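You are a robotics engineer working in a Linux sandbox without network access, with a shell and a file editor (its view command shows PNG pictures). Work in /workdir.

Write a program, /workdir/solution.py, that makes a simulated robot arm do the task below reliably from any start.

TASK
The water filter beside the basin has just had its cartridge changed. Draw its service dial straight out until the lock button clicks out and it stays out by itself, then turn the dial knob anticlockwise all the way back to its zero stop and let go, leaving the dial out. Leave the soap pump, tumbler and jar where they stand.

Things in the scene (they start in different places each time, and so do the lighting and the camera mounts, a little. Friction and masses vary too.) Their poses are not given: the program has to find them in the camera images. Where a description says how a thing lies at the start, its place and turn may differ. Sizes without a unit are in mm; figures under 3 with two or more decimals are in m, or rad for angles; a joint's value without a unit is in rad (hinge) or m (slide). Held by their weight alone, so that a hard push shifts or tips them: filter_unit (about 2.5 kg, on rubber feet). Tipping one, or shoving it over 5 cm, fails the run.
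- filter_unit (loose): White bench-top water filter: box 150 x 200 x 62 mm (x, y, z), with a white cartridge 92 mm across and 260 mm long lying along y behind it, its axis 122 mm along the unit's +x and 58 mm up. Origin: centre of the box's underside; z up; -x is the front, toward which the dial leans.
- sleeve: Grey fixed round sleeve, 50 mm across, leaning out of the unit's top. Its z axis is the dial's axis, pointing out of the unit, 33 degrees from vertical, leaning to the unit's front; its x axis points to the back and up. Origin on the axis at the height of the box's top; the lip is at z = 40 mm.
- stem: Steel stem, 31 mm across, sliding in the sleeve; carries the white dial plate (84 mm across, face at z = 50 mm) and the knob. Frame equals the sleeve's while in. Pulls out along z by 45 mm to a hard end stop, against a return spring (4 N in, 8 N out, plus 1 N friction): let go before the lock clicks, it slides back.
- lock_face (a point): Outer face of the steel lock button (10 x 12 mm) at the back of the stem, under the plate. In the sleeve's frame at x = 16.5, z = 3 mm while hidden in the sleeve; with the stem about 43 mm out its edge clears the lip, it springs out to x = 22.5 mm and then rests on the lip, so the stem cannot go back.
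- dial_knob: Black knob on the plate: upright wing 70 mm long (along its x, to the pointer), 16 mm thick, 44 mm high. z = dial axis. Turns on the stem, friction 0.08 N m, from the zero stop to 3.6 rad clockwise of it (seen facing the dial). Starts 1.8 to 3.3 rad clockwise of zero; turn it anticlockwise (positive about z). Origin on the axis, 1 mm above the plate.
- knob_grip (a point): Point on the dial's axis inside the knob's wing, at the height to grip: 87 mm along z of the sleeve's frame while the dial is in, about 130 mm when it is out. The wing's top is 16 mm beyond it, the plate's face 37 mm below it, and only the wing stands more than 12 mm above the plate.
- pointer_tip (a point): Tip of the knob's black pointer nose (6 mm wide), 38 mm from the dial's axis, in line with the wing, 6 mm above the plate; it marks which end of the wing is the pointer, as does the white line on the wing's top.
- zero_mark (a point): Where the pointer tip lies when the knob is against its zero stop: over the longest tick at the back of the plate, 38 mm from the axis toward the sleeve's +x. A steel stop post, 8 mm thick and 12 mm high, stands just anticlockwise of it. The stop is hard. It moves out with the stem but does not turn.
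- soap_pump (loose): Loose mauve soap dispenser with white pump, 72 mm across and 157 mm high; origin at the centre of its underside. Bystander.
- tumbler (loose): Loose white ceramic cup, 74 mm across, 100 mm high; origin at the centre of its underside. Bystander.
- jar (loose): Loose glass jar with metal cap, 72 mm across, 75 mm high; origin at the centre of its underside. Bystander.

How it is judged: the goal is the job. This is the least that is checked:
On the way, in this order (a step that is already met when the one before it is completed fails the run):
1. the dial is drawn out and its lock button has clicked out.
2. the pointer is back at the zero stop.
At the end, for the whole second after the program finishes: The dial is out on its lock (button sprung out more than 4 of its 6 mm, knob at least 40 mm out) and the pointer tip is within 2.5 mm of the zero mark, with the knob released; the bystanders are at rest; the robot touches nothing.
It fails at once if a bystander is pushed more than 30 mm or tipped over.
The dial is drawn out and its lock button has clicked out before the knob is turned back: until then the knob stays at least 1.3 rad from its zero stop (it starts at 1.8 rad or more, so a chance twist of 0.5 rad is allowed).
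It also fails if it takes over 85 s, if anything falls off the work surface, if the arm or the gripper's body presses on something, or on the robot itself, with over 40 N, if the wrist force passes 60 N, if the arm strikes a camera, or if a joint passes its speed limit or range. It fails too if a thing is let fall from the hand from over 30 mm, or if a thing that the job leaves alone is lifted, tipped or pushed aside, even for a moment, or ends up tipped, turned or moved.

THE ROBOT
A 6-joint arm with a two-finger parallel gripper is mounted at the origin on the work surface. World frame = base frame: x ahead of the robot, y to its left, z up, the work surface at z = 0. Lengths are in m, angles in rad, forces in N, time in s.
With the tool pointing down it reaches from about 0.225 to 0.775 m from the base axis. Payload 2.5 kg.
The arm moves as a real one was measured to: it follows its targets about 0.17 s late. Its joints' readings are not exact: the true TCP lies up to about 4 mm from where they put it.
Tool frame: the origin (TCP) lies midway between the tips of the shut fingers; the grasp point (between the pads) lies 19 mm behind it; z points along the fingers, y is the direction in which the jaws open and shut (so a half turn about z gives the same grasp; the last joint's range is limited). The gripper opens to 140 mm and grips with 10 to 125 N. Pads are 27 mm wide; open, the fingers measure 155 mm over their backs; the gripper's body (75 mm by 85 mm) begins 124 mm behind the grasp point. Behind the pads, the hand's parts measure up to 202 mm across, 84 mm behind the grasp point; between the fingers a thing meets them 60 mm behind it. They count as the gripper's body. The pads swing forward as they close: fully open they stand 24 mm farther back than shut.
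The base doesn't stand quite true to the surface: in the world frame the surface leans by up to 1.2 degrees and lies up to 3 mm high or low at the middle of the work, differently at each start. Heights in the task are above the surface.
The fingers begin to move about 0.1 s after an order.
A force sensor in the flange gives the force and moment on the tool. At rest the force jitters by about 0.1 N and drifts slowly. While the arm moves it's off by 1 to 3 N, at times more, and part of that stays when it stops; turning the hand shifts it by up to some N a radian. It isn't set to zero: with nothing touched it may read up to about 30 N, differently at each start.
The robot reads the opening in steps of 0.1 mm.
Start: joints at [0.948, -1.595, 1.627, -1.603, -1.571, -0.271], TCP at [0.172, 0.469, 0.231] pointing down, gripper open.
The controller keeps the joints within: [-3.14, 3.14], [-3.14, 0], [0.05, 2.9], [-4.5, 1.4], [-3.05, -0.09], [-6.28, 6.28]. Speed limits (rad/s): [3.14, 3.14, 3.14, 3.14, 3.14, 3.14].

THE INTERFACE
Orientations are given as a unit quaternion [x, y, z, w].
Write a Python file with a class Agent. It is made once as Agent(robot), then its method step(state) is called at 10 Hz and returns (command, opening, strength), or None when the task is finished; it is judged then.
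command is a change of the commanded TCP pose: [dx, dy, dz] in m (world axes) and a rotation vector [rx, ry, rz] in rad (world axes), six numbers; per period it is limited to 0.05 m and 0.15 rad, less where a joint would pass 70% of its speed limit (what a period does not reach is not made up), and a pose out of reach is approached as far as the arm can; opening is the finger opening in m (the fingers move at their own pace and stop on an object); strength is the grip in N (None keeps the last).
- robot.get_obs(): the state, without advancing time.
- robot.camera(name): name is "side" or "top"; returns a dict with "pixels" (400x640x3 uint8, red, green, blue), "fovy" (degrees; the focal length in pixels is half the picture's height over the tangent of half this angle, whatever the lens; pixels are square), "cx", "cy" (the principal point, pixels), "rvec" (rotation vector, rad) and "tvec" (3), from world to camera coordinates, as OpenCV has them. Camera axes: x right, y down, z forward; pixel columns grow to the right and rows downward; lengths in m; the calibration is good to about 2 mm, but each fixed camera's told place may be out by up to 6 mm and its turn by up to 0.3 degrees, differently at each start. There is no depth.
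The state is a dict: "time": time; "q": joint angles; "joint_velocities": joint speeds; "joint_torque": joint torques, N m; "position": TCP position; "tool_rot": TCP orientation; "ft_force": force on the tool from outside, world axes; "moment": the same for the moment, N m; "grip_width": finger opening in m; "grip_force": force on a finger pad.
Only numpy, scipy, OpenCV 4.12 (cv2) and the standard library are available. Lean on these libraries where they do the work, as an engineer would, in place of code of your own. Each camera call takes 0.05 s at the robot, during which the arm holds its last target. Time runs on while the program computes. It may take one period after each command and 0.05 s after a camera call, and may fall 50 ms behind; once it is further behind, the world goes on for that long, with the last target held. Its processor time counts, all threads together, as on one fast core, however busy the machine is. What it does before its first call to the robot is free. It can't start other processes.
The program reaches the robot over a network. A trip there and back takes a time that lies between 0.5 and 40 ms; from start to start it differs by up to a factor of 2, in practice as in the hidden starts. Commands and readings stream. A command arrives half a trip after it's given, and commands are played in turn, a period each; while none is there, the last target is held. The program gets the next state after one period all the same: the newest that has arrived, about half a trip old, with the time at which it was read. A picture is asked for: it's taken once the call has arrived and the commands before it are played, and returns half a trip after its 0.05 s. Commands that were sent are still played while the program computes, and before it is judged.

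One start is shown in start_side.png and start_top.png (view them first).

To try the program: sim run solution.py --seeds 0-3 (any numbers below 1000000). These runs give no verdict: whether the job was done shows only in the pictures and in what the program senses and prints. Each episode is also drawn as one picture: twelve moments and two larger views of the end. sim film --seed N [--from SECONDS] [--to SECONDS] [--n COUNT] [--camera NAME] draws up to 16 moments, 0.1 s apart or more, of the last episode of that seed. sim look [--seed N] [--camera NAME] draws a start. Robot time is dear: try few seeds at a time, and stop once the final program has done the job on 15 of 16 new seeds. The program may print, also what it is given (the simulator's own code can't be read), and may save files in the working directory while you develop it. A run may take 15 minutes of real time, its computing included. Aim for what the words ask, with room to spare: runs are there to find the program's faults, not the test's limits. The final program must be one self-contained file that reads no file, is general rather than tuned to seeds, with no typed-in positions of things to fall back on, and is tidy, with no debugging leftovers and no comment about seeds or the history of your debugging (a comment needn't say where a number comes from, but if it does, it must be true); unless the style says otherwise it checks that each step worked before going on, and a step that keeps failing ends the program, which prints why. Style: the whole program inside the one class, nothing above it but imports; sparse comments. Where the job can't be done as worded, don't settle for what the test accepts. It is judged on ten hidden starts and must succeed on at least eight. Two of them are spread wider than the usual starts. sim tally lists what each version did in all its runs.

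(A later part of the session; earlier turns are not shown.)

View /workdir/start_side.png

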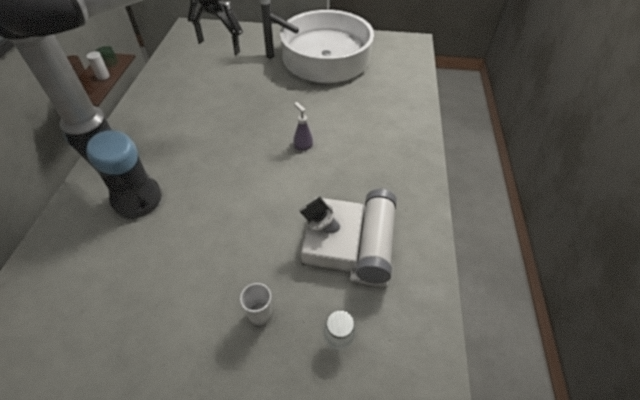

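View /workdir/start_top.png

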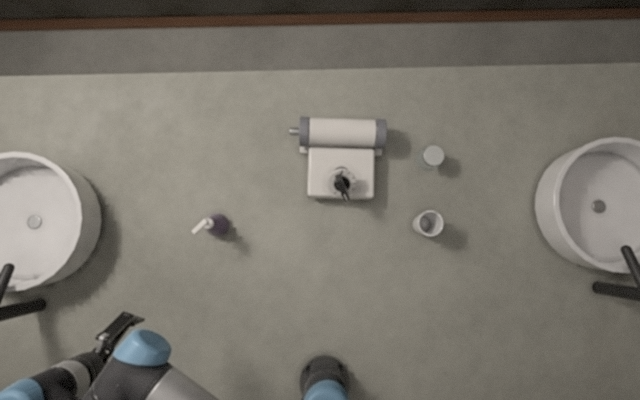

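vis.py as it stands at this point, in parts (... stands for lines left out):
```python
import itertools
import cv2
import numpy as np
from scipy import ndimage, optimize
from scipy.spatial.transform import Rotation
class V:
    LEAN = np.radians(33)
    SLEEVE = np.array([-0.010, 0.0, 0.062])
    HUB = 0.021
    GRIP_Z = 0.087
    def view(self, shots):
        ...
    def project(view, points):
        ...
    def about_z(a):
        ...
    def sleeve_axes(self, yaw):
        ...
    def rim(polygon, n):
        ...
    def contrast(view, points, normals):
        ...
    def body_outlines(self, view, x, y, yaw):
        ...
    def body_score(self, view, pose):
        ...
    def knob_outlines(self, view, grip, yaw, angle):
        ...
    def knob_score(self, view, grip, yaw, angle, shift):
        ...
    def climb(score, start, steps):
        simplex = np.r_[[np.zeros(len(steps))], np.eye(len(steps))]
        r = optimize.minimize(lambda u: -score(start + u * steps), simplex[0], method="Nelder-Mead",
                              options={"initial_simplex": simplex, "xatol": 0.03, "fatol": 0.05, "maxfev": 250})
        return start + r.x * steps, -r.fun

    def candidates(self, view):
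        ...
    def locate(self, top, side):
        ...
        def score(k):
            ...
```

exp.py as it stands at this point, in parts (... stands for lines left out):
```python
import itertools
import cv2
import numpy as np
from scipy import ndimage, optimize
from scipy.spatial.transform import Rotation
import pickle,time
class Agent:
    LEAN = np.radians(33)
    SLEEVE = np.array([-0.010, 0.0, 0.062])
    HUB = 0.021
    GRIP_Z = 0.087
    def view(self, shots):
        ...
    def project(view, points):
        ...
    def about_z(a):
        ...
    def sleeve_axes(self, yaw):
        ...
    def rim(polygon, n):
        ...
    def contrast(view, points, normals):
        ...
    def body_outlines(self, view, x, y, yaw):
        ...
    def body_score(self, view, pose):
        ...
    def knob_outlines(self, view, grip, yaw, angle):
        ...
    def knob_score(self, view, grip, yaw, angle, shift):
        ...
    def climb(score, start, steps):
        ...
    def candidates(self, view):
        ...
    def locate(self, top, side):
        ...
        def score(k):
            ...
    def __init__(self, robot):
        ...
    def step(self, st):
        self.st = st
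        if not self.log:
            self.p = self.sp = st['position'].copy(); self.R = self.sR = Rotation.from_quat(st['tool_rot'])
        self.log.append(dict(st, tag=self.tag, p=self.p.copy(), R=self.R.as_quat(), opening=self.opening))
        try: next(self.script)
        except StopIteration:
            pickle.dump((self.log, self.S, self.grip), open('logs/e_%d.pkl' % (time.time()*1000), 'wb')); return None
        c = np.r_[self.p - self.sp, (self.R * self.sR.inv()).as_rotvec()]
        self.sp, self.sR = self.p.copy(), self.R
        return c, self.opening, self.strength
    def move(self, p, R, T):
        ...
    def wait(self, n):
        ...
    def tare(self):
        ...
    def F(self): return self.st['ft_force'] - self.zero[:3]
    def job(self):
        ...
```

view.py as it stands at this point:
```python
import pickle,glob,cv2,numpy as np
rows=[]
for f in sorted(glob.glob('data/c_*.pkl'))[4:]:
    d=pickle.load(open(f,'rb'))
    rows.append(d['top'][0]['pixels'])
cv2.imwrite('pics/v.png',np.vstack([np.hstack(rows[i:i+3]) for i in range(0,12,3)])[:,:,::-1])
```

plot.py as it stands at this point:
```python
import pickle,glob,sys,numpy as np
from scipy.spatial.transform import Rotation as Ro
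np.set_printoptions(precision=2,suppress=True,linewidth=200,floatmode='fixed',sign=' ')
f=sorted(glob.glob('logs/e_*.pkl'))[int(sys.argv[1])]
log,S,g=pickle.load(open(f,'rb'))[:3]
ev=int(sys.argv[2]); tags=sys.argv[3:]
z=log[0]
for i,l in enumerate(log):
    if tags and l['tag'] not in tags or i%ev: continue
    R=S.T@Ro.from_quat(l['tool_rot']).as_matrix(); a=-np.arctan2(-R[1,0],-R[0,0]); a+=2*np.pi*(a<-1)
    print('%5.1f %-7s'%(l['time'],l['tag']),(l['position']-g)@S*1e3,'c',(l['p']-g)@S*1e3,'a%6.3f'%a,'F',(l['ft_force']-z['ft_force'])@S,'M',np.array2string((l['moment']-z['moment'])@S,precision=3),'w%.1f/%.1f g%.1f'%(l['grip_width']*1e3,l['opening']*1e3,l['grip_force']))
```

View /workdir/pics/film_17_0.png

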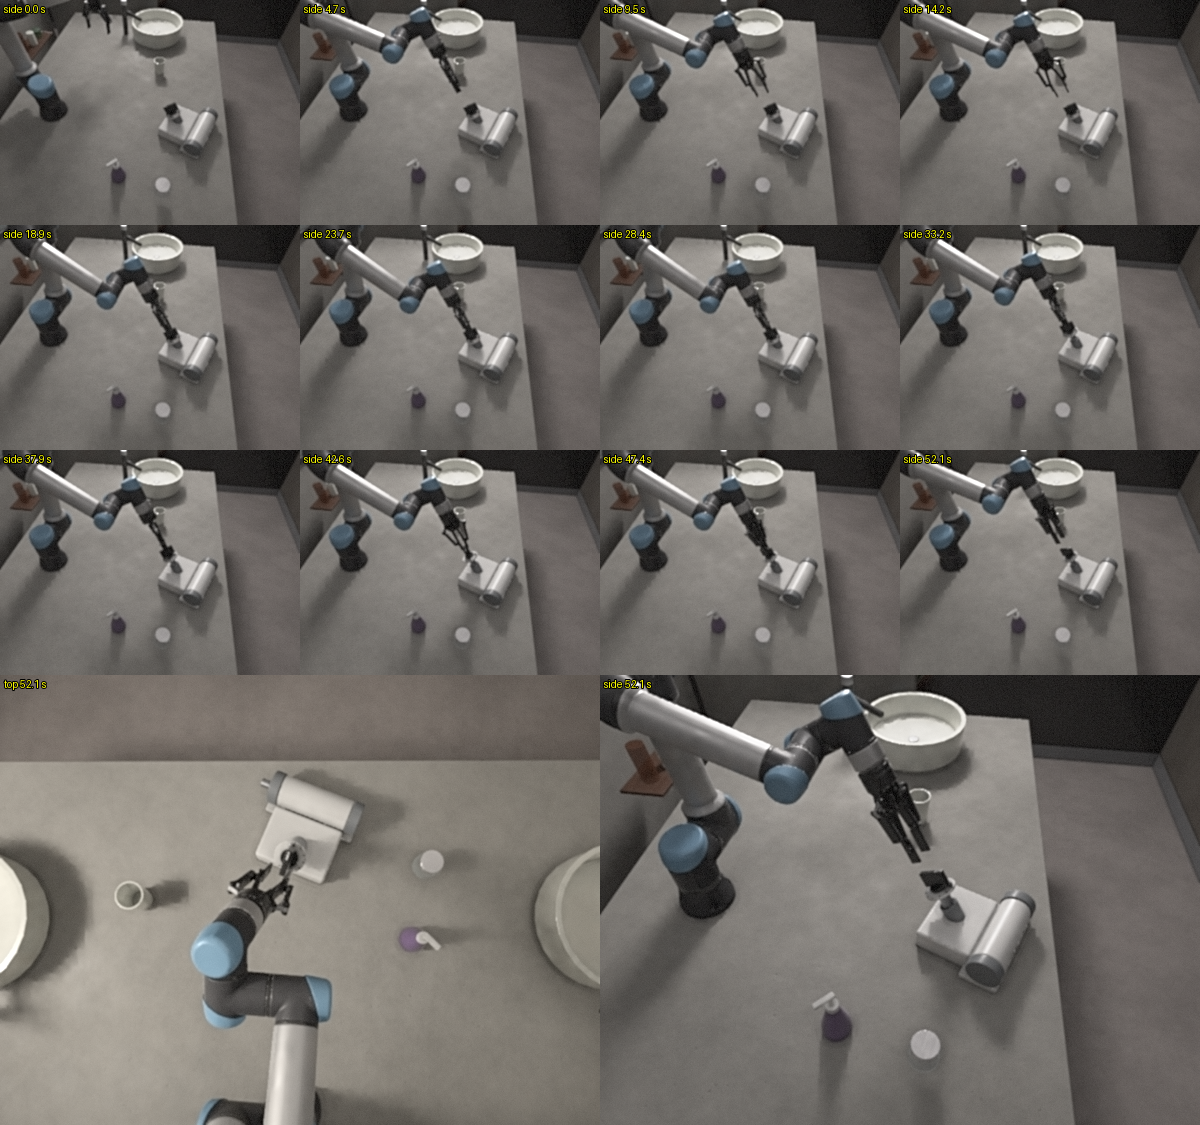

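```bash
cd /workdir; cat > solution.py <<'E'
import itertools

import cv2
import numpy as np
from scipy import ndimage, optimize
from scipy.spatial.transform import Rotation


class Agent:
    """Draws the filter's dial out onto its lock, then turns the knob back to its zero stop.

    Knob angles are clockwise from zero. Motions are generators that yield once per period.
    """

    LEAN = np.radians(33)
    SLEEVE = np.array([-0.010, 0.0, 0.062])  # in the unit's frame
    GRIP_Z = 0.087
    LOCKED = 0.043
    STROKE = 0.045
    TIP_DEPTH = 0.014  # fingertips below the grip point
    HOVER = 0.09
    LEVER = 0.3  # force sensor to pads
    OPEN = 0.055
    LATEST_RETRY = 42.0

    def __init__(self, robot):
        self.robot = robot
        self.script = self.job()
        self.sent = None
        self.opening, self.strength = self.OPEN, 10.0
        self.angle = None
        self.near = False

    def step(self, state):
        self.state = state
        if self.sent is None:
            self.adopt_pose()
        try:
            next(self.script)
        except StopIteration:
            return None
        p, R = self.sent
        self.sent = self.p, self.R
        return np.r_[self.p - p, (self.R * R.inv()).as_rotvec()], self.opening, self.strength

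    # The job

    def job(self):
        home = self.p, self.R
        for _ in range(3):
            try:
                self.look()
                yield from self.reach()
                yield from self.take_hold()
                if not self.out:
                    yield from self.draw_out()
                    yield from self.let_go()
                    # A dial that had slid back would now be out of the fingers' reach.
                    yield from self.take_hold()
                yield from self.turn_back()
                yield from self.withdraw(home)
                self.look()
                self.require(self.out and abs(self.angle) < 0.15, "the dial is not seen out and at zero")
                print("Done: the dial is out on its lock and back at zero.")
                return
            except RuntimeError as why:
                print(f"Step failed: {why}.")
            yield from self.withdraw(home)
            if self.state["time"] > self.LATEST_RETRY:
                break
        print("Giving up, for the reason above.")

    @staticmethod
    def require(ok, why):
        if not ok:
            raise RuntimeError(why)

    def reach(self):
        self.near = True
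        yield from self.travel(self.grip + self.HOVER * self.axis, self.hand(self.angle))
        yield from self.wait(5)
        missed = np.linalg.norm(self.state["position"] - self.p)
        missed_turn = (Rotation.from_quat(self.state["tool_rot"]) * self.R.inv()).magnitude()
        self.adopt_pose()
        self.require(missed < 0.01 and missed_turn < 0.05, "the arm did not get to the dial")
        yield from self.glide(self.grip + 0.04 * self.axis, self.hand(self.angle), 8)
        yield from self.tare()
        while (left := (self.p - self.grip) @ self.axis + self.TIP_DEPTH) > 1e-6:
            if self.pull() < -5 or np.linalg.norm(self.side_load()) > 3:
                self.p = self.state["position"] + 0.004 * self.axis
                self.require(left < 0.008, "the fingers met something on the way in")
                break
            self.p = self.p - min(left, 0.002 if left > 0.008 else 0.001) * self.axis
            yield

    def take_hold(self):
        """Closes slowly, giving way to the finger that touches first, so as to centre on the wing."""
        yield from self.tare()
        jaw = self.R.apply([0, 1, 0])
        for _ in range(120):
            load = self.side_load() @ jaw
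            self.p = self.p + jaw * np.clip(1e-4 * load, -5e-4, 5e-4)
            if abs(load) < 1.5:
                self.opening = max(self.opening - 0.001, 0.0)
            if self.opening < 0.013:
                break
            yield
        self.require(self.opening < 0.013, "the fingers could not centre on the knob")
        self.opening, self.strength = 0.0, 25.0
        yield from self.comply(6, axial=True)
        self.require(self.holding(), "the knob is not between the fingers")

    def draw_out(self):
        start = self.p
        drawn = lambda: (self.p - start) @ self.axis
        spring = []
        while drawn() < self.LOCKED - 0.003 and self.pull() < 16:
            self.p = self.p + 0.001 * self.axis
            yield from self.comply(1)
            spring.append(self.pull())
        free = drawn() > self.LOCKED - 0.004 and self.holding()
        for extra in (0.0, 0.002, 0.005) if free else ():
            while drawn() < self.STROKE + extra and self.pull() < np.median(spring[-5:]) + 2.5 + 500 * extra:
                self.p = self.p + 0.00025 * self.axis
                yield from self.comply(1)
            yield from self.comply(6)
            # Ease back: if the lock has caught, it takes the spring's load off the hand.
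            furthest = drawn()
            while drawn() > furthest - 0.004 and self.pull() > 3.5:
                self.p = self.p - 0.00015 * self.axis
                yield from self.comply(1)
            if self.pull() <= 3.5 and self.holding():
                yield from self.comply(5, axial=True)
                print(f"Dial drawn {furthest * 1000:.1f} mm; it rests on its lock at {drawn() * 1000:.1f} mm.")
                return
        while drawn() > 0.001 and self.pull() > 0:
            self.p = self.p - 0.001 * self.axis
            yield from self.comply(1)
        raise RuntimeError("the lock did not catch" if free else "the dial would not come out")

    def turn_back(self):
        torques = [self.torque()]
        while self.angle > -0.2:
            load = np.linalg.norm(self.side_load())
            self.require(load < 12 and self.holding(), "the knob jammed or slipped while turning")
            self.require(self.state["time"] < 78, "time ran out while turning")
            pace = np.clip(0.2 * (self.angle - 0.05), 0.004, min(0.04, 0.005 * len(torques)))
            self.angle -= pace / (1 + (load / 3) ** 2)
            self.R = self.hand(self.angle)
            yield from self.comply(1, axial=True)
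            torques.append(self.torque())
            running = np.median(torques[-20:])
            if torques[-1] > running + (0.15 if self.angle < 0.2 else 0.3):
                break
        yield from self.comply(4, axial=True)
        self.require(self.angle < 0.2, "the knob stuck short of zero")
        self.require(self.torque() > running + 0.1, "no zero stop was felt")
        print(f"Stop felt at {self.angle:.3f} rad, with {self.torque() - running:.2f} N m.")

    def let_go(self):
        self.strength = 10.0
        self.opening = max(self.state["grip_width"], 0.026)
        yield from self.wait(5)

    def withdraw(self, home):
        if self.near:
            yield from self.let_go()
            self.opening = self.OPEN
            yield from self.wait(3)
            yield from self.glide(self.p + 0.07 * self.axis, self.R, 12)
            yield from self.travel(*home)
            self.near = False
        yield from self.wait(4)

    # Moving and feeling

    def adopt_pose(self):
        self.p, self.R = np.array(self.state["position"]), Rotation.from_quat(self.state["tool_rot"])
        self.sent = self.p, self.R

    def hand(self, angle):
        # Of the two equal grasps, this one keeps the last joint in range through the whole turn.
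        return Rotation.from_matrix(self.sleeve @ self.about_z(-angle) @ np.diag([-1, 1, -1]))

    @staticmethod
    def wait(periods):
        for _ in range(periods):
            yield

    def follow(self, path, R, periods):
        R0 = self.R
        turn = (R * R0.inv()).as_rotvec()
        for s in (1 - np.cos(np.linspace(0, np.pi, periods + 1)[1:])) / 2:
            self.p, self.R = path(s), Rotation.from_rotvec(s * turn) * R0
            yield

    def glide(self, p, R, periods):
        p0 = self.p
        yield from self.follow(lambda s: p0 + s * (p - p0), R, periods)

    def travel(self, p, R):
        """Swings round the base in an arch that clears everything on the counter."""
        a, b = (np.array([np.hypot(x, y), np.arctan2(y, x), z]) for x, y, z in (self.p, p))

        def path(s):
            radius, bearing, z = a + s * (b - a)
            return np.array([radius * np.cos(bearing), radius * np.sin(bearing), z + 0.07 * np.sin(np.pi * s)])

        periods = max(20, np.linalg.norm(p - self.p) / 0.02, (R * self.R.inv()).magnitude() / 0.06)
        yield from self.follow(path, R, int(periods))

    def wrench(self):
        return np.array([self.state["ft_force"], self.state["moment"]])

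    def tare(self):
        yield from self.wait(4)
        readings = []
        for _ in range(3):
            yield
            readings.append(self.wrench())
        self.zero = np.mean(readings, axis=0)

    def pull(self):
        return (self.zero - self.wrench())[0] @ self.axis

    def torque(self):
        return (self.zero - self.wrench())[1] @ self.axis

    def side_load(self):
        # Taken from the moment, which shifts far less than the force does as the hand turns.
        return np.cross(self.axis, (self.wrench() - self.zero)[1]) / self.LEVER

    def holding(self):
        return 0.011 < self.state["grip_width"] < 0.02 and self.state["grip_force"] > 5

    def comply(self, periods, axial=False):
        """Gives way to the load on the hand, so that the unit is not dragged about."""
        for _ in range(periods):
            give = 4e-5 * self.side_load() - axial * 6e-6 * self.pull() * self.axis
            self.p = self.p + np.clip(give, -5e-4, 5e-4)
            yield

    # Seeing

    def look(self):
        views = [self.view([self.robot.camera(name) for _ in range(3)]) for name in ("top", "side")]
        poses = self.fit_unit(*views)
        yaw = poses[0][2]
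        self.sleeve = self.about_z(yaw) @ Rotation.from_rotvec([0, -self.LEAN, 0]).as_matrix()
        self.axis = self.sleeve[:, 2]
        origins = [np.r_[pose[:2], 0] + self.about_z(yaw) @ self.SLEEVE for pose in poses]
        self.fit_knob(views, origins)
        print(f"Dial seen {'out' if self.out else 'in'} at {self.grip.round(3)}, {self.angle:.2f} rad from zero.")

    def fit_unit(self, top, side):
        """The unit's x, y and yaw as each camera has them, since their calibrations differ."""
        steps = np.array([0.005, 0.005, 0.04])
        fits = [self.climb(lambda p: self.unit_score(top, p), start, steps) for start in self.candidates(top)]
        top_pose, score = max(fits, key=lambda fit: fit[1])
        self.require(score > 45, "the filter unit is not in view")
        grid = [top_pose + [dx, dy, 0] for dx in np.arange(-4, 5) * 0.004 for dy in np.arange(-6, 7) * 0.004]
        start = max(grid, key=lambda p: self.unit_score(side, p))
        return top_pose, self.climb(lambda p: self.unit_score(side, p), start, steps / 2)[0]

    def fit_knob(self, views, origins):
        # The wing looks the same after a half turn, so less than a half turn is searched.
        angles = (2.55 if self.angle is None else self.angle) + np.arange(-12, 13) * 0.1
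        fits = []
        for out in (False, True):
            grips = [origin + (self.GRIP_Z + out * self.LOCKED) * self.axis for origin in origins]

            def score(k):  # the knob's angle, then a pixel shift for each view
                edges = sum(self.knob_score(v, g, k[0], d) for v, g, d in zip(views, grips, k[1:].reshape(2, 2)))
                return edges - 0.2 * k[1:] @ k[1:]

            start = max((np.r_[a, 0, 0, 0, 0] for a in angles), key=score)
            fits.append((*self.climb(score, start, np.array([0.1, 1, 1, 1, 1])), out, grips))
        k, best, out, grips = max(fits, key=lambda fit: fit[1])
        self.require(best > 30, "the knob is not in view")
        # The point nearest to both cameras' rays and to the knob's known height.
        rows, values = [[0, 0, 1]], [grips[0][2]]
        for view, grip, shift in zip(views, grips, k[1:].reshape(2, 2)):
            ray = np.linalg.solve(view["P"][:, :3], np.r_[self.project(view, grip) + shift, 1])
            across = np.eye(3) - np.outer(ray, ray) / (ray @ ray)
            rows += list(across)
            values += list(across @ view["eye"])
        self.grip = np.linalg.lstsq(np.array(rows), np.array(values), rcond=None)[0]
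        self.angle, self.out = k[0], out

    def candidates(self, view):
        """Rough poses of the unit, from matching its plan to the picture as seen from straight above."""
        cell, half, middle = 0.006, 36, 0.045
        xs, ys = np.meshgrid(np.arange(0.05, 1.2, cell), np.arange(-0.75, 0.75, cell), indexing="ij")
        pixels = self.project(view, np.dstack([xs, ys, np.full_like(xs, 0.075)])).astype(np.float32)
        plan = cv2.remap(view["grey"], pixels, None, cv2.INTER_LINEAR, borderMode=cv2.BORDER_REPLICATE)
        band = lambda image: cv2.GaussianBlur(image, (0, 0), 1) - cv2.GaussianBlur(image, (0, 0), 5)
        plan = band(np.log(plan + 0.2))
        u, v = np.mgrid[-half:half + 1, -half:half + 1] * cell
        found = []
        for yaw in np.radians(np.arange(-90, 91, 6)):
            c, s = np.cos(yaw), np.sin(yaw)
            x, y = u * c + v * s + middle, v * c - u * s
            template = ((x > -0.075) & (x < 0.165) & (abs(y) < 0.1)).astype(np.float32)
            template[np.hypot(x + 0.04, y) < 0.025] = -1.5
            _, match, _, (j, i) = cv2.minMaxLoc(cv2.matchTemplate(plan, band(template), cv2.TM_CCOEFF_NORMED))
            found.append((match, xs[i + half, 0] - middle * c, ys[0, j + half] - middle * s, yaw))
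        return np.array(sorted(found, reverse=True))[:3, 1:]

    def unit_score(self, view, pose):
        """How much brighter the box's top and the cartridge's barrel are than what lies round them."""
        R, p = self.about_z(pose[2]), np.r_[pose[:2], 0]
        lid = np.array([[1, 1, 1], [-1, 1, 1], [-1, -1, 1], [1, -1, 1]]) * [0.074, 0.099, 0.061]
        eye = (view["eye"] - p) @ R
        a = np.arctan2(eye[2] - 0.058, eye[0] - 0.122) + np.linspace(-1.5, 1.5, 7)
        arc = np.c_[0.122 + 0.046 * np.cos(a), np.full(7, 0.1), 0.058 + 0.046 * np.sin(a)]
        barrel = np.r_[arc, arc[::-1] * [1, -1, 1]]
        score = 0
        for outline, seam in ((lid, 3), (barrel, 6)):
            points, normals = self.rim(self.project(view, outline @ R.T + p), 40)
            normals[seam::len(outline)] = 0  # the side along which the two parts meet
            score += self.contrast(view, points, normals)
        return score

    def knob_score(self, view, grip, angle, shift):
        """How much darker the knob's silhouette is than what lies round it."""
        R = self.sleeve @ self.about_z(-angle)
        wing = np.array(list(itertools.product((-0.034, 0.034), (-0.007, 0.007), (-0.028, 0.015))))
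        a = np.arange(32) * np.pi / 8
        hub = np.c_[0.021 * np.cos(a), 0.021 * np.sin(a), np.repeat([-0.036, -0.028], 16)]
        wing, hub = (cv2.convexHull(self.project(view, part @ R.T + grip).astype(np.float32))[:, 0]
                     for part in (wing, hub))
        score = 0
        for part, other, samples in ((wing, hub, 14), (hub, wing, 2)):
            points, normals = self.rim(part, samples)
            depth = np.array([cv2.pointPolygonTest(other, p, True) for p in points])
            score -= self.contrast(view, points + shift, normals * np.clip(0.5 - depth, 0, 1)[:, None])
        return score

    @staticmethod
    def view(shots):
        shot = shots[0]
        grey = np.mean([s["pixels"] for s in shots], axis=(0, 3)).astype(np.float32)
        grey = cv2.GaussianBlur(grey, (0, 0), 0.8) / max(np.median(grey), 1)
        slope = np.array(np.gradient(grey))[::-1]
        slope /= np.sqrt(np.hypot(*slope) + 0.02)
        f = grey.shape[0] / 2 / np.tan(np.radians(shot["fovy"]) / 2)
        K = np.array([[f, 0, shot["cx"]], [0, f, shot["cy"]], [0, 0, 1]])
        R, t = cv2.Rodrigues(np.array(shot["rvec"], float))[0], np.array(shot["tvec"])
        return {"grey": grey, "slope": slope, "P": K @ np.c_[R, t], "eye": -R.T @ t}

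    @staticmethod
    def project(view, points):
        h = points @ view["P"][:, :3].T + view["P"][:, 3]
        return h[..., :2] / h[..., 2:]

    @staticmethod
    def about_z(angle):
        return Rotation.from_rotvec([0, 0, angle]).as_matrix()

    @staticmethod
    def rim(polygon, samples):
        """Points along a polygon's sides, and inward normals as long as the stretch each stands for."""
        sides = np.roll(polygon, -1, 0) - polygon
        inward = sides[:, ::-1] * [-1, 1]
        inward *= -np.sign(np.sum(inward * polygon))
        t = (np.arange(samples)[:, None, None] + 0.5) / samples
        return (polygon + t * sides).reshape(-1, 2), np.tile(inward / samples, (samples, 1))

    @staticmethod
    def contrast(view, points, normals):
        slopes = [ndimage.map_coordinates(s, points.T[::-1], order=1) for s in view["slope"]]
        return np.sum(np.transpose(slopes) * normals)

    @staticmethod
    def climb(score, start, steps):
        simplex = np.eye(len(steps) + 1)[:, 1:]
        result = optimize.minimize(lambda u: -score(start + u * steps), simplex[0], method="Nelder-Mead",
                                   options={"initial_simplex": simplex, "xatol": 0.03, "fatol": 0.05, "maxfev": 300})
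        return start + result.x * steps, -result.fun
E
cat > devtail.py <<'E'

import pickle, time
Base = Agent
class Agent(Base):
    def __init__(s, robot):
        super().__init__(robot); s.log=[]; s.shots=[]; s.first=None
        class Rb:
            def camera(_, n):
                c=robot.camera(n); s.shots.append(c); return c
        s.robot=Rb()
    def step(s, st):
        r=super().step(st)
        if s.first is None: s.first=(s.sleeve,s.grip)
        g=s.script.gi_yieldfrom
        s.log.append(dict(st,tag=g.__name__ if g else 'end',p=s.p,opening=s.opening,side=s.side_load()@s.first[0] if hasattr(s,'zero') else np.zeros(3),pull=s.pull() if hasattr(s,'zero') else 0,tq=s.torque() if hasattr(s,'zero') else 0))
        if r is None: pickle.dump((s.log,*s.first,s.shots),open('logs/e_%d.pkl'%(time.time()*1000),'wb'))
        return r
E
cat > tv2.py <<'E'
import pickle,glob,numpy as np,time,cv2
from solution import Agent
class R:
    def __init__(s,d,fn): s.d=d;s.fn=fn;s.i=0
    def camera(s,n):
        s.i+=1;c=dict(s.d[n][s.i%3]);c['pixels']=s.fn(c['pixels'].astype(float)).clip(0,255).astype(np.uint8);return c
rng=np.random.default_rng(0)
for f in sorted(glob.glob('data/c_*.pkl')):
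    d=pickle.load(open(f,'rb'));res=[]
    for fn in (lambda x:x, lambda x:x*.35+rng.normal(0,3,x.shape), lambda x:x*1.6):
        a=Agent(R(d,fn));sc=[];cl=a.climb
        def c(*k):
            r=cl(*k);sc.append(int(r[1]));return r
        a.climb=c
        import io,contextlib
        with contextlib.redirect_stdout(io.StringIO()): a.look()
        res.append('%s %.2f %d %s'%((a.grip*1e3).round().astype(int),a.angle,a.out,sc[2:]))
    print(' | '.join(res))
E
python3 tv2.py
cat solution.py devtail.py > dev.py
sed -i "s/'F',(l.*precision=3),/'side',l['side'][:2],'pull %.1f tq %.3f'%(l['pull'],l['tq']),/" plot.py
sim run dev.py --seeds 1; python3 plot.py -1 3 take_hold draw_out let_go turn_back
```

```text
[ 519 -117  134] 2.79 0 [88, 65, 65, 17] | [ 519 -117  134] 2.78 0 [88, 65, 66, 17] | [ 519 -117  134] 2.79 0 [76, 56, 64, 16]
[603 208 131] 2.12 0 [101, 80, 52, 11] | [603 208 131] 2.12 0 [102, 81, 53, 8] | [603 208 131] 2.12 0 [72, 59, 51, 11]
[ 497 -125  135] 2.82 0 [99, 83, 62, 11] | [ 497 -125  135] 2.82 0 [100, 84, 63, 11] | [ 497 -125  135] 2.83 0 [95, 70, 62, 17]
[659   1 135] 2.62 0 [96, 80, 65, 9] | [659   1 135] 2.61 0 [97, 81, 66, 11] | [658   1 135] 2.65 0 [78, 67, 62, 9]
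[505  83 135] 2.59 0 [112, 89, 58, 14] | [505  83 135] 2.59 0 [113, 90, 58, 14] | [506  83 135] 2.59 0 [99, 68, 57, 14]
[636  -4 136] 2.76 0 [96, 64, 58, 13] | [636  -4 136] 2.77 0 [97, 65, 59, 14] | [636  -4 136] 2.78 0 [81, 53, 57, 12]
[635  22 134] 3.21 0 [93, 70, 58, 23] | [635  22 134] 3.21 0 [93, 71, 58, 15] | [635  22 134] 3.22 0 [80, 59, 56, 12]
[532 -33 136] 2.13 0 [84, 67, 62, 9] | [532 -33 136] 2.13 0 [85, 67, 63, 9] | [532 -33 136] 2.13 0 [83, 64, 62, 9]
[559  47 133] 2.72 0 [96, 57, 65, 15] | [559  47 134] 2.72 0 [97, 57, 65, 11] | [559  47 133] 2.72 0 [86, 43, 63, 14]
[659 -68 135] 2.83 0 [100, 88, 57, 15] | [659 -68 135] 2.83 0 [101, 89, 58, 14] | [660 -68 135] 2.84 0 [82, 73, 56, 16]
[595  60 138] 1.99 0 [104, 75, 61, 9] | [595  60 138] 1.99 0 [105, 76, 62, 9] | [594  60 138] 1.98 0 [97, 59, 59, 8]
[568 -13 134] 3.05 0 [96, 76, 57, 19] | [568 -13 134] 3.05 0 [96, 78, 57, 19] | [567 -14 134] 3.06 0 [77, 60, 55, 17]
[556  59 135] 3.18 0 [100, 83, 55, 20] | [556  59 135] 3.18 0 [100, 83, 55, 23] | [556  59 135] 3.18 0 [80, 77, 55, 20]
[642 155 135] 3.03 0 [99, 62, 56, 16] | [642 155 135] 3.04 0 [99, 62, 57, 17] | [642 155 135] 3.03 0 [84, 47, 56, 15]
[640 -66 133] 3.19 0 [105, 85, 57, 18] | [640 -66 133] 3.18 0 [105, 85, 58, 18] | [640 -66 133] 3.19 0 [100, 69, 56, 18]
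[585 117 134] 2.64 0 [95, 85, 56, 11] | [585 117 134] 2.64 0 [95, 86, 57, 10] | [585 117 134] 2.64 0 [70, 73, 56, 10]
seed 1: ran (42.27 s, 0.51 s of it while the program computed)
  peaks (forces smoothed over 0.04 s; joint_speed as a share of its limit): {'wrist_N': 10.91, 'joint_speed': 0.44}
  printed:
    Dial seen in at [0.603 0.208 0.131], 2.12 rad from zero.
    Dial drawn 45.0 mm; it rests on its lock at 43.0 mm.
    Stop felt at -0.011 rad, with 0.36 N m.
    Dial seen out at [0.582 0.2   0.167], 0.08 rad from zero.
    Done: the dial is out on its lock and back at zero.
seed 1 drawn, picture: /workdir/pics/film_18_1.png
1 run
  8.1 take_hold [ -0.01  -0.02 -13.30] c [  0.00  -0.00 -14.00] a 2.123 side [ 0.05 -0.01] pull -0.1 tq 0.028 w55.0/55.0 g0.0
  8.4 take_hold [  0.00  -0.01 -13.99] c [  0.00  -0.00 -14.00] a 2.123 side [ 0.08  0.04] pull -0.1 tq 0.004 w55.0/55.0 g0.0
  8.7 take_hold [  0.01  -0.02 -14.01] c [ -0.00   0.00 -14.00] a 2.123 side [ 0.00  0.02] pull 0.3 tq -0.002 w55.0/54.0 g0.0
  9.0 take_hold [  0.01  -0.03 -14.01] c [  0.00  -0.00 -14.00] a 2.123 side [ 0.03  0.03] pull 0.2 tq -0.007 w53.0/51.0 g0.0
  9.3 take_hold [  0.01  -0.02 -14.01] c [  0.01  -0.01 -14.00] a 2.123 side [-0.01 -0.01] pull 0.0 tq -0.008 w50.1/48.0 g0.0
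  9.6 take_hold [  0.01  -0.03 -14.01] c [  0.01  -0.01 -14.00] a 2.123 side [ 0.02 -0.03] pull 0.6 tq -0.006 w47.0/45.0 g0.0
  9.9 take_hold [  0.02  -0.03 -14.01] c [  0.01  -0.01 -14.00] a 2.123 side [-0.03 -0.01] pull 0.2 tq 0.004 w44.0/42.0 g0.0
 10.2 take_hold [  0.02  -0.03 -14.01] c [  0.02  -0.01 -14.00] a 2.123 side [ 0.04  0.03] pull -0.2 tq -0.006 w41.0/39.0 g0.0
 10.5 take_hold [  0.03  -0.04 -14.01] c [  0.03  -0.02 -14.00] a 2.123 side [ 0.03 -0.05] pull 0.4 tq 0.013 w38.0/36.0 g0.0
 10.8 take_hold [  0.04  -0.04 -14.01] c [  0.03  -0.02 -14.00] a 2.123 side [ 0.01 -0.01] pull 0.4 tq -0.008 w35.0/33.0 g0.0
 11.1 take_hold [  0.04  -0.05 -14.01] c [  0.04  -0.02 -14.00] a 2.123 side [ 0.04  0.03] pull -0.4 tq 0.004 w32.0/30.0 g0.0
 11.4 take_hold [  0.04  -0.05 -14.01] c [  0.04  -0.02 -14.00] a 2.123 side [ 0.01  0.00] pull -0.1 tq 0.001 w29.0/27.0 g0.0
 11.7 take_hold [  0.04  -0.05 -14.01] c [  0.04  -0.02 -14.00] a 2.123 side [ 0.02 -0.01] pull 0.3 tq 0.012 w26.0/24.0 g0.0
 12.0 take_hold [  0.04  -0.05 -14.01] c [  0.04  -0.03 -14.00] a 2.123 side [ 0.04 -0.03] pull 0.1 tq 0.005 w23.0/21.0 g0.0
 12.3 take_hold [  0.17  -0.12 -13.96] c [  0.13  -0.08 -14.00] a 2.122 side [ 0.92 -0.52] pull 0.3 tq -0.006 w20.0/18.0 g0.5
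 12.6 take_hold [  0.73  -0.52 -13.86] c [  1.12  -0.69 -14.00] a 2.122 side [ 3.34 -1.91] pull 1.7 tq -0.074 w18.0/18.0 g1.9
 12.9 take_hold [  1.20  -0.78 -13.99] c [  1.39  -0.86 -14.00] a 2.123 side [ 0.03 -0.05] pull 0.1 tq -0.020 w18.0/16.0 g0.0
 13.2 take_hold [  1.58  -0.95 -13.93] c [  1.51  -0.93 -13.99] a 2.122 side [-0.29  0.16] pull -1.8 tq -0.086 w15.9/0.0 g10.3
 13.5 take_hold [  1.57  -0.93 -13.88] c [  1.32  -0.85 -13.92] a 2.122 side [-1.18  0.50] pull -3.2 tq -0.072 w15.2/0.0 g24.3
 13.8 draw_out [  1.49  -0.91 -13.85] c [  1.31  -0.82 -12.91] a 2.122 side [ 0.38  0.15] pull -0.3 tq -0.077 w15.2/0.0 g24.2
 14.1 draw_out [  1.36  -0.90 -12.66] c [ 1.64 -0.88 -9.91] a 2.123 side [ 3.40 -0.63] pull 8.3 tq -0.096 w15.2/0.0 g24.3
 14.4 draw_out [ 1.50 -0.93 -9.82] c [ 1.96 -0.94 -6.91] a 2.123 side [ 2.22 -0.55] pull 9.3 tq -0.116 w15.2/0.0 g24.2
 14.7 draw_out [ 1.60 -0.97 -6.92] c [ 2.15 -1.00 -3.91] a 2.123 side [ 1.29 -0.42] pull 9.2 tq -0.094 w15.2/0.0 g24.2
 15.0 draw_out [ 1.68 -1.00 -3.97] c [ 2.28 -1.04 -0.91] a 2.123 side [ 0.96 -0.32] pull 9.3 tq -0.090 w15.2/0.0 g24.3
 15.3 draw_out [ 1.74 -1.02 -1.00] c [ 2.37 -1.07  2.09] a 2.123 side [ 0.64 -0.26] pull 10.3 tq -0.099 w15.2/0.0 g24.3
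 15.6 draw_out [ 1.80 -1.04  1.97] c [ 2.45 -1.10  5.09] a 2.123 side [ 0.61 -0.23] pull 10.5 tq -0.103 w15.2/0.0 g24.3
 15.9 draw_out [ 1.85 -1.07  4.95] c [ 2.52 -1.13  8.09] a 2.123 side [ 0.57 -0.23] pull 10.0 tq -0.104 w15.2/0.0 g24.3
 16.2 draw_out [ 1.90 -1.09  7.94] c [ 2.59 -1.16 11.09] a 2.123 side [ 0.59 -0.24] pull 10.0 tq -0.096 w15.2/0.0 g24.3
 16.5 draw_out [ 1.94 -1.11 10.91] c [ 2.66 -1.19 14.09] a 2.123 side [ 0.56 -0.24] pull 10.8 tq -0.098 w15.2/0.0 g24.3
 16.8 draw_out [ 1.98 -1.13 13.90] c [ 2.73 -1.21 17.09] a 2.123 side [ 0.60 -0.19] pull 11.1 tq -0.099 w15.2/0.0 g24.3
 17.1 draw_out [ 2.04 -1.16 16.88] c [ 2.80 -1.23 20.09] a 2.123 side [ 0.54 -0.22] pull 10.6 tq -0.097 w15.2/0.0 g24.3
 17.4 draw_out [ 2.08 -1.18 19.87] c [ 2.87 -1.26 23.09] a 2.123 side [ 0.56 -0.21] pull 11.4 tq -0.112 w15.2/0.0 g24.3
 17.7 draw_out [ 2.13 -1.20 22.85] c [ 2.94 -1.29 26.09] a 2.123 side [ 0.60 -0.20] pull 12.0 tq -0.104 w15.2/0.0 g24.3
 18.0 draw_out [ 2.18 -1.23 25.40] c [ 3.00 -1.31 26.84] a 2.123 side [ 0.44 -0.15] pull 11.6 tq -0.095 w15.2/0.0 g24.3
 18.3 draw_out [ 2.23 -1.25 26.31] c [ 3.06 -1.34 27.59] a 2.123 side [ 0.59 -0.19] pull 11.9 tq -0.087 w15.2/0.0 g24.3
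 18.6 draw_out [ 2.27 -1.25 27.05] c [ 3.11 -1.35 28.34] a 2.123 side [ 0.35 -0.08] pull 11.9 tq -0.098 w15.2/0.0 g24.3
 18.9 draw_out [ 2.28 -1.26 27.78] c [ 3.15 -1.37 29.09] a 2.123 side [ 0.24 -0.07] pull 11.5 tq -0.087 w15.2/0.0 g24.3
 19.2 draw_out [ 2.30 -1.27 28.53] c [ 3.17 -1.38 29.84] a 2.123 side [ 0.19 -0.12] pull 12.2 tq -0.069 w15.2/0.0 g24.3
 19.5 draw_out [ 2.32 -1.27 29.31] c [ 3.10 -1.37 30.59] a 2.123 side [-0.04 -0.05] pull 11.8 tq -0.078 w15.2/0.0 g24.3
 19.8 draw_out [ 2.32 -1.28 30.06] c [ 3.13 -1.37 31.09] a 2.123 side [ 0.29 -0.10] pull 12.0 tq -0.078 w15.2/0.0 g24.3
 20.1 draw_out [ 2.33 -1.28 30.45] c [ 3.16 -1.38 31.09] a 2.123 side [ 0.20 -0.08] pull 11.5 tq -0.078 w15.2/0.0 g24.3
 20.4 draw_out [ 2.33 -1.28 30.46] c [ 3.18 -1.39 30.94] a 2.123 side [ 0.08 -0.01] pull 11.7 tq -0.088 w15.2/0.0 g24.3
 20.7 draw_out [ 2.37 -1.24 30.30] c [ 3.11 -1.36 30.49] a 2.123 side [-0.76  0.36] pull 9.2 tq -0.068 w15.2/0.0 g24.4
 21.0 draw_out [ 2.34 -1.21 29.88] c [ 3.04 -1.30 30.04] a 2.123 side [-0.48  0.46] pull 9.4 tq -0.081 w15.2/0.0 g24.4
 21.3 draw_out [ 2.32 -1.19 29.45] c [ 3.00 -1.26 29.59] a 2.123 side [-0.32  0.22] pull 9.2 tq -0.063 w15.2/0.0 g24.4
 21.6 draw_out [ 2.33 -1.18 29.08] c [ 2.90 -1.23 29.14] a 2.123 side [-1.69  0.36] pull 5.2 tq -0.067 w15.2/0.0 g24.8
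 21.9 draw_out [ 2.35 -1.17 28.92] c [ 2.54 -1.16 29.12] a 2.123 side [-3.11  0.58] pull 0.7 tq -0.071 w15.2/0.0 g25.3
 22.2 let_go  [ 2.22 -1.17 28.93] c [ 2.38 -1.13 29.10] a 2.123 side [-0.96  0.05] pull 2.9 tq -0.048 w15.2/26.0 g25.1
 22.5 let_go  [ 2.39 -1.16 29.08] c [ 2.38 -1.13 29.10] a 2.123 side [-0.04 -0.02] pull 0.6 tq 0.006 w26.0/26.0 g0.0
 22.8 take_hold [ 2.38 -1.16 29.08] c [ 2.38 -1.13 29.10] a 2.123 side [ 0.00 -0.08] pull 0.7 tq -0.008 w26.0/26.0 g0.0
 23.1 take_hold [ 2.38 -1.16 29.08] c [ 2.38 -1.13 29.10] a 2.123 side [-0.01 -0.04] pull 0.5 tq 0.003 w26.0/26.0 g0.0
 23.4 take_hold [ 2.38 -1.16 29.08] c [ 2.38 -1.13 29.10] a 2.123 side [ 0.04  0.01] pull -0.1 tq 0.011 w26.0/25.0 g0.0
 23.7 take_hold [ 2.39 -1.16 29.09] c [ 2.38 -1.13 29.10] a 2.123 side [ 0.02  0.06] pull 0.4 tq 0.004 w24.0/22.0 g0.0
 24.0 take_hold [ 2.39 -1.16 29.09] c [ 2.38 -1.14 29.10] a 2.123 side [ 0.02 -0.02] pull 0.4 tq 0.017 w21.0/19.0 g0.0
 24.3 take_hold [ 2.39 -1.16 29.09] c [ 2.39 -1.14 29.10] a 2.123 side [ 0.03 -0.01] pull 0.3 tq 0.002 w18.0/16.0 g0.0
 24.6 take_hold [ 2.33 -1.12 29.09] c [ 2.16 -1.01 29.10] a 2.122 side [-1.19  0.53] pull -1.1 tq -0.073 w15.8/0.0 g10.3
 24.9 take_hold [ 2.22 -1.01 29.13] c [ 2.07 -0.94 29.12] a 2.122 side [-0.04  0.35] pull -0.1 tq -0.075 w15.2/0.0 g24.3
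 25.2 turn_back [ 2.19 -0.99 29.15] c [ 2.11 -0.92 29.11] a 2.122 side [ 0.35  0.06] pull 0.7 tq -0.052 w15.2/0.0 g24.3
 25.5 turn_back [ 2.21 -0.97 29.14] c [ 2.14 -0.91 29.10] a 2.112 side [ 0.09  0.24] pull 0.6 tq 0.083 w15.2/0.0 g24.3
 25.8 turn_back [ 2.19 -0.94 29.13] c [ 2.11 -0.87 29.11] a 2.062 side [-0.41  0.42] pull -0.7 tq 0.069 w15.2/0.0 g24.3
 26.1 turn_back [ 2.13 -0.88 29.13] c [ 2.03 -0.81 29.12] a 1.971 side [-0.66  0.53] pull -0.6 tq 0.054 w15.2/0.0 g24.3
 26.4 turn_back [ 2.04 -0.81 29.13] c [ 1.95 -0.74 29.12] a 1.860 side [-0.79  0.68] pull -0.5 tq 0.083 w15.2/0.0 g24.2
 26.7 turn_back [ 1.93 -0.75 29.14] c [ 1.85 -0.67 29.14] a 1.751 side [-0.79  0.55] pull -1.3 tq 0.065 w15.2/0.0 g24.2
 27.0 turn_back [ 1.82 -0.67 29.14] c [ 1.76 -0.59 29.15] a 1.643 side [-0.71  0.62] pull -0.5 tq 0.056 w15.2/0.0 g24.2
 27.3 turn_back [ 1.71 -0.64 29.14] c [ 1.67 -0.54 29.16] a 1.534 side [-0.81  0.41] pull -0.2 tq 0.060 w15.2/0.0 g24.4
 27.6 turn_back [ 1.60 -0.63 29.14] c [ 1.56 -0.52 29.17] a 1.424 side [-1.04  0.03] pull -0.3 tq 0.051 w15.2/0.0 g24.5
 27.9 turn_back [ 1.48 -0.64 29.15] c [ 1.44 -0.52 29.17] a 1.316 side [-0.91 -0.10] pull 0.0 tq 0.050 w15.2/0.0 g24.6
 28.2 turn_back [ 1.37 -0.72 29.15] c [ 1.34 -0.57 29.17] a 1.207 side [-0.91 -0.64] pull 0.6 tq 0.041 w15.2/0.0 g24.8
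 28.5 turn_back [ 1.28 -0.78 29.16] c [ 1.22 -0.65 29.17] a 1.099 side [-0.95 -0.53] pull -0.7 tq 0.039 w15.2/0.0 g25.0
 28.8 turn_back [ 1.17 -0.83 29.16] c [ 1.13 -0.70 29.17] a 0.993 side [-0.70 -0.49] pull 0.3 tq 0.033 w15.2/0.0 g25.1
 29.1 turn_back [ 1.08 -0.89 29.16] c [ 1.06 -0.76 29.17] a 0.883 side [-0.60 -0.41] pull 0.2 tq 0.048 w15.2/0.0 g25.2
 29.4 turn_back [ 1.00 -0.96 29.17] c [ 0.97 -0.83 29.18] a 0.771 side [-0.72 -0.65] pull 0.0 tq 0.036 w15.2/0.0 g25.3
 29.7 turn_back [ 0.92 -1.05 29.16] c [ 0.89 -0.91 29.18] a 0.661 side [-0.75 -0.81] pull -0.0 tq 0.030 w15.2/0.0 g25.3
 30.0 turn_back [ 0.83 -1.15 29.16] c [ 0.81 -1.00 29.18] a 0.553 side [-0.67 -0.78] pull -0.2 tq 0.041 w15.2/0.0 g25.3
 30.3 turn_back [ 0.75 -1.24 29.17] c [ 0.73 -1.09 29.18] a 0.446 side [-0.60 -0.74] pull -0.3 tq 0.057 w15.2/0.0 g25.3
 30.6 turn_back [ 0.68 -1.32 29.17] c [ 0.65 -1.17 29.17] a 0.337 side [-0.74 -0.64] pull -0.2 tq 0.051 w15.2/0.0 g25.3
 30.9 turn_back [ 0.61 -1.41 29.17] c [ 0.58 -1.26 29.17] a 0.230 side [-0.55 -0.71] pull 0.3 tq 0.049 w15.2/0.0 g25.2
 31.2 turn_back [ 0.55 -1.48 29.17] c [ 0.51 -1.33 29.18] a 0.150 side [-0.50 -0.48] pull -0.4 tq 0.052 w15.2/0.0 g25.1
 31.5 turn_back [ 0.53 -1.53 29.18] c [ 0.48 -1.38 29.18] a 0.104 side [-0.20 -0.40] pull 0.1 tq 0.058 w15.2/0.0 g25.0
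 31.8 turn_back [ 0.51 -1.56 29.18] c [ 0.47 -1.42 29.18] a 0.078 side [-0.05 -0.26] pull -0.1 tq 0.053 w15.2/0.0 g25.0
 32.1 turn_back [ 0.50 -1.58 29.18] c [ 0.47 -1.44 29.18] a 0.064 side [ 0.05 -0.13] pull 0.2 tq 0.064 w15.2/0.0 g25.0
 32.4 turn_back [ 0.50 -1.59 29.18] c [ 0.47 -1.45 29.18] a 0.052 side [-0.04 -0.14] pull -0.1 tq 0.058 w15.2/0.0 g25.0
 32.7 turn_back [ 0.49 -1.60 29.18] c [ 0.46 -1.46 29.18] a 0.040 side [-0.05 -0.03] pull -0.4 tq 0.053 w15.2/0.0 g24.9
 33.0 turn_back [ 0.49 -1.62 29.18] c [ 0.46 -1.47 29.18] a 0.028 side [ 0.02 -0.07] pull 0.1 tq 0.067 w15.2/0.0 g24.9
 33.3 turn_back [ 0.49 -1.62 29.18] c [ 0.46 -1.48 29.19] a 0.016 side [-0.05 -0.08] pull -0.4 tq 0.054 w15.2/0.0 g24.9
 33.6 turn_back [ 0.49 -1.63 29.19] c [ 0.46 -1.49 29.19] a 0.004 side [-0.00 -0.17] pull -0.3 tq 0.075 w15.2/0.0 g24.9
 33.9 turn_back [ 0.48 -1.65 29.19] c [ 0.47 -1.50 29.19] a-0.008 side [ 0.17  0.03] pull -0.1 tq 0.361 w15.2/0.0 g25.0
```

```bash
cd /workdir; sim run dev.py --seeds 2-4; cat > endv.py <<'E'
import pickle,glob,sys,numpy as np,cv2,io,contextlib
from solution import Agent
tiles=[]
for f in sorted(glob.glob('logs/e_*.pkl'))[-int(sys.argv[1]):]:
    log,S,g,shots=pickle.load(open(f,'rb'))
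    it=iter(shots[:6]+shots[-6:])
    class R:
        def camera(s,n): return next(it)
    a=Agent(R());P=[];fu=a.fit_unit
    a.fit_unit=lambda *k:(P.append(fu(*k)),P[-1])[1]
    with contextlib.redirect_stdout(io.StringIO()):
        a.look();a0=a.angle;a.angle=0;a.look()
    print('start %.2f end %.3f'%(a0,a.angle),'unit moved',(np.subtract(P[1],P[0])*1e3).round(1).tolist(),'max side %.1f pull %.1f..%.1f'%(max(np.linalg.norm(l['side']) for l in log if l['tag'] in('take_hold','draw_out','turn_back')),min(l['pull'] for l in log if l['tag'] in('take_hold','draw_out','turn_back')),max(l['pull'] for l in log if l['tag']=='draw_out')),'q6',np.round([min(l['q'][5] for l in log),max(l['q'][5] for l in log)],2),'off',(([l for l in log if l['tag']=='turn_back'][-1]['p']-g)@S*1e3).round(1))
    col=[]
    for sh in (shots[-6:-3],shots[-3:]):
        v=a.view(sh);c=a.project(v,a.grip-a.axis*.03).astype(int)-26
        im=np.mean([s['pixels'] for s in sh],0)[c[1]:c[1]+52,c[0]:c[0]+52]
        im=cv2.resize(((im/255)**.7*255).astype(np.uint8),None,fx=9,fy=9,interpolation=cv2.INTER_CUBIC)
        q=a.project(v,np.array([a.grip+a.sleeve@[x,0,.016] for x in(-.05,.05)]))
        for p in q: cv2.circle(im,tuple(((p-c+.5)*9).astype(int)),3,(255,0,0),-1)
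        col.append(im)
    tiles.append(np.vstack(col))
cv2.imwrite('pics/v.png',np.hstack(tiles[-4:])[:,:,::-1])
E
python3 endv.py 4
```

View /workdir/pics/v.png

```text
seed 2: ran (51.63 s, 0.68 s of it while the program computed)
  peaks (forces smoothed over 0.04 s; joint_speed as a share of its limit): {'wrist_N': 10.89, 'joint_speed': 0.52}
  printed:
    Dial seen in at [ 0.497 -0.125  0.135], 2.82 rad from zero.
    Dial drawn 45.0 mm; it rests on its lock at 42.9 mm.
    Stop felt at -0.010 rad, with 0.36 N m.
    Dial seen out at [ 0.475 -0.118  0.171], -0.00 rad from zero.
    Done: the dial is out on its lock and back at zero.
seed 3: ran (46.7 s, 0.53 s of it while the program computed)
  peaks (forces smoothed over 0.04 s; joint_speed as a share of its limit): {'wrist_N': 10.8, 'joint_speed': 0.56}
  printed:
    Dial seen in at [ 0.519 -0.117  0.134], 2.79 rad from zero.
    Dial drawn 45.0 mm; it rests on its lock at 42.9 mm.
    Stop felt at -0.022 rad, with 0.41 N m.
    Dial seen out at [ 0.496 -0.118  0.17 ], -0.02 rad from zero.
    Done: the dial is out on its lock and back at zero.
seed 4: ran (47.98 s, 0.51 s of it while the program computed)
  peaks (forces smoothed over 0.04 s; joint_speed as a share of its limit): {'wrist_N': 10.82, 'joint_speed': 0.47}
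  printed:
    Dial seen in at [0.635 0.022 0.134], 3.21 rad from zero.
    Dial drawn 45.2 mm; it rests on its lock at 43.1 mm.
    Stop felt at -0.023 rad, with 0.47 N m.
    Dial seen out at [0.615 0.029 0.17 ], 0.02 rad from zero.
    Done: the dial is out on its lock and back at zero.
seed 2 drawn, picture: /workdir/pics/film_21_2.png
seed 3 drawn, picture: /workdir/pics/film_21_3.png
seed 4 drawn, picture: /workdir/pics/film_21_4.png
3 run
start 2.12 end 0.076 unit moved [[0.3, 0.2, -0.1], [-0.1, -0.5, 5.4]] max side 4.7 pull -4.1..12.2 q6 [-3.48 -0.27] off [ 0.5 -1.5 29.2]
start 2.79 end -0.019 unit moved [[0.0, -0.0, -0.5], [10.5, 2.9, -19.7]] max side 5.9 pull -5.2..11.8 q6 [-4.01 -0.27] off [-3.3  7.  29.1]
start 2.82 end -0.002 unit moved [[-0.6, 0.3, -1.6], [0.2, 0.2, -0.7]] max side 4.7 pull -3.9..12.2 q6 [-3.46 -0.27] off [-13.1  -0.4  29.1]
start 3.21 end 0.025 unit moved [[-0.7, 0.3, -0.9], [0.1, 0.1, -0.2]] max side 4.7 pull -3.9..11.7 q6 [-2.95  0.29] off [ 5.4  5.3 29.2]
```

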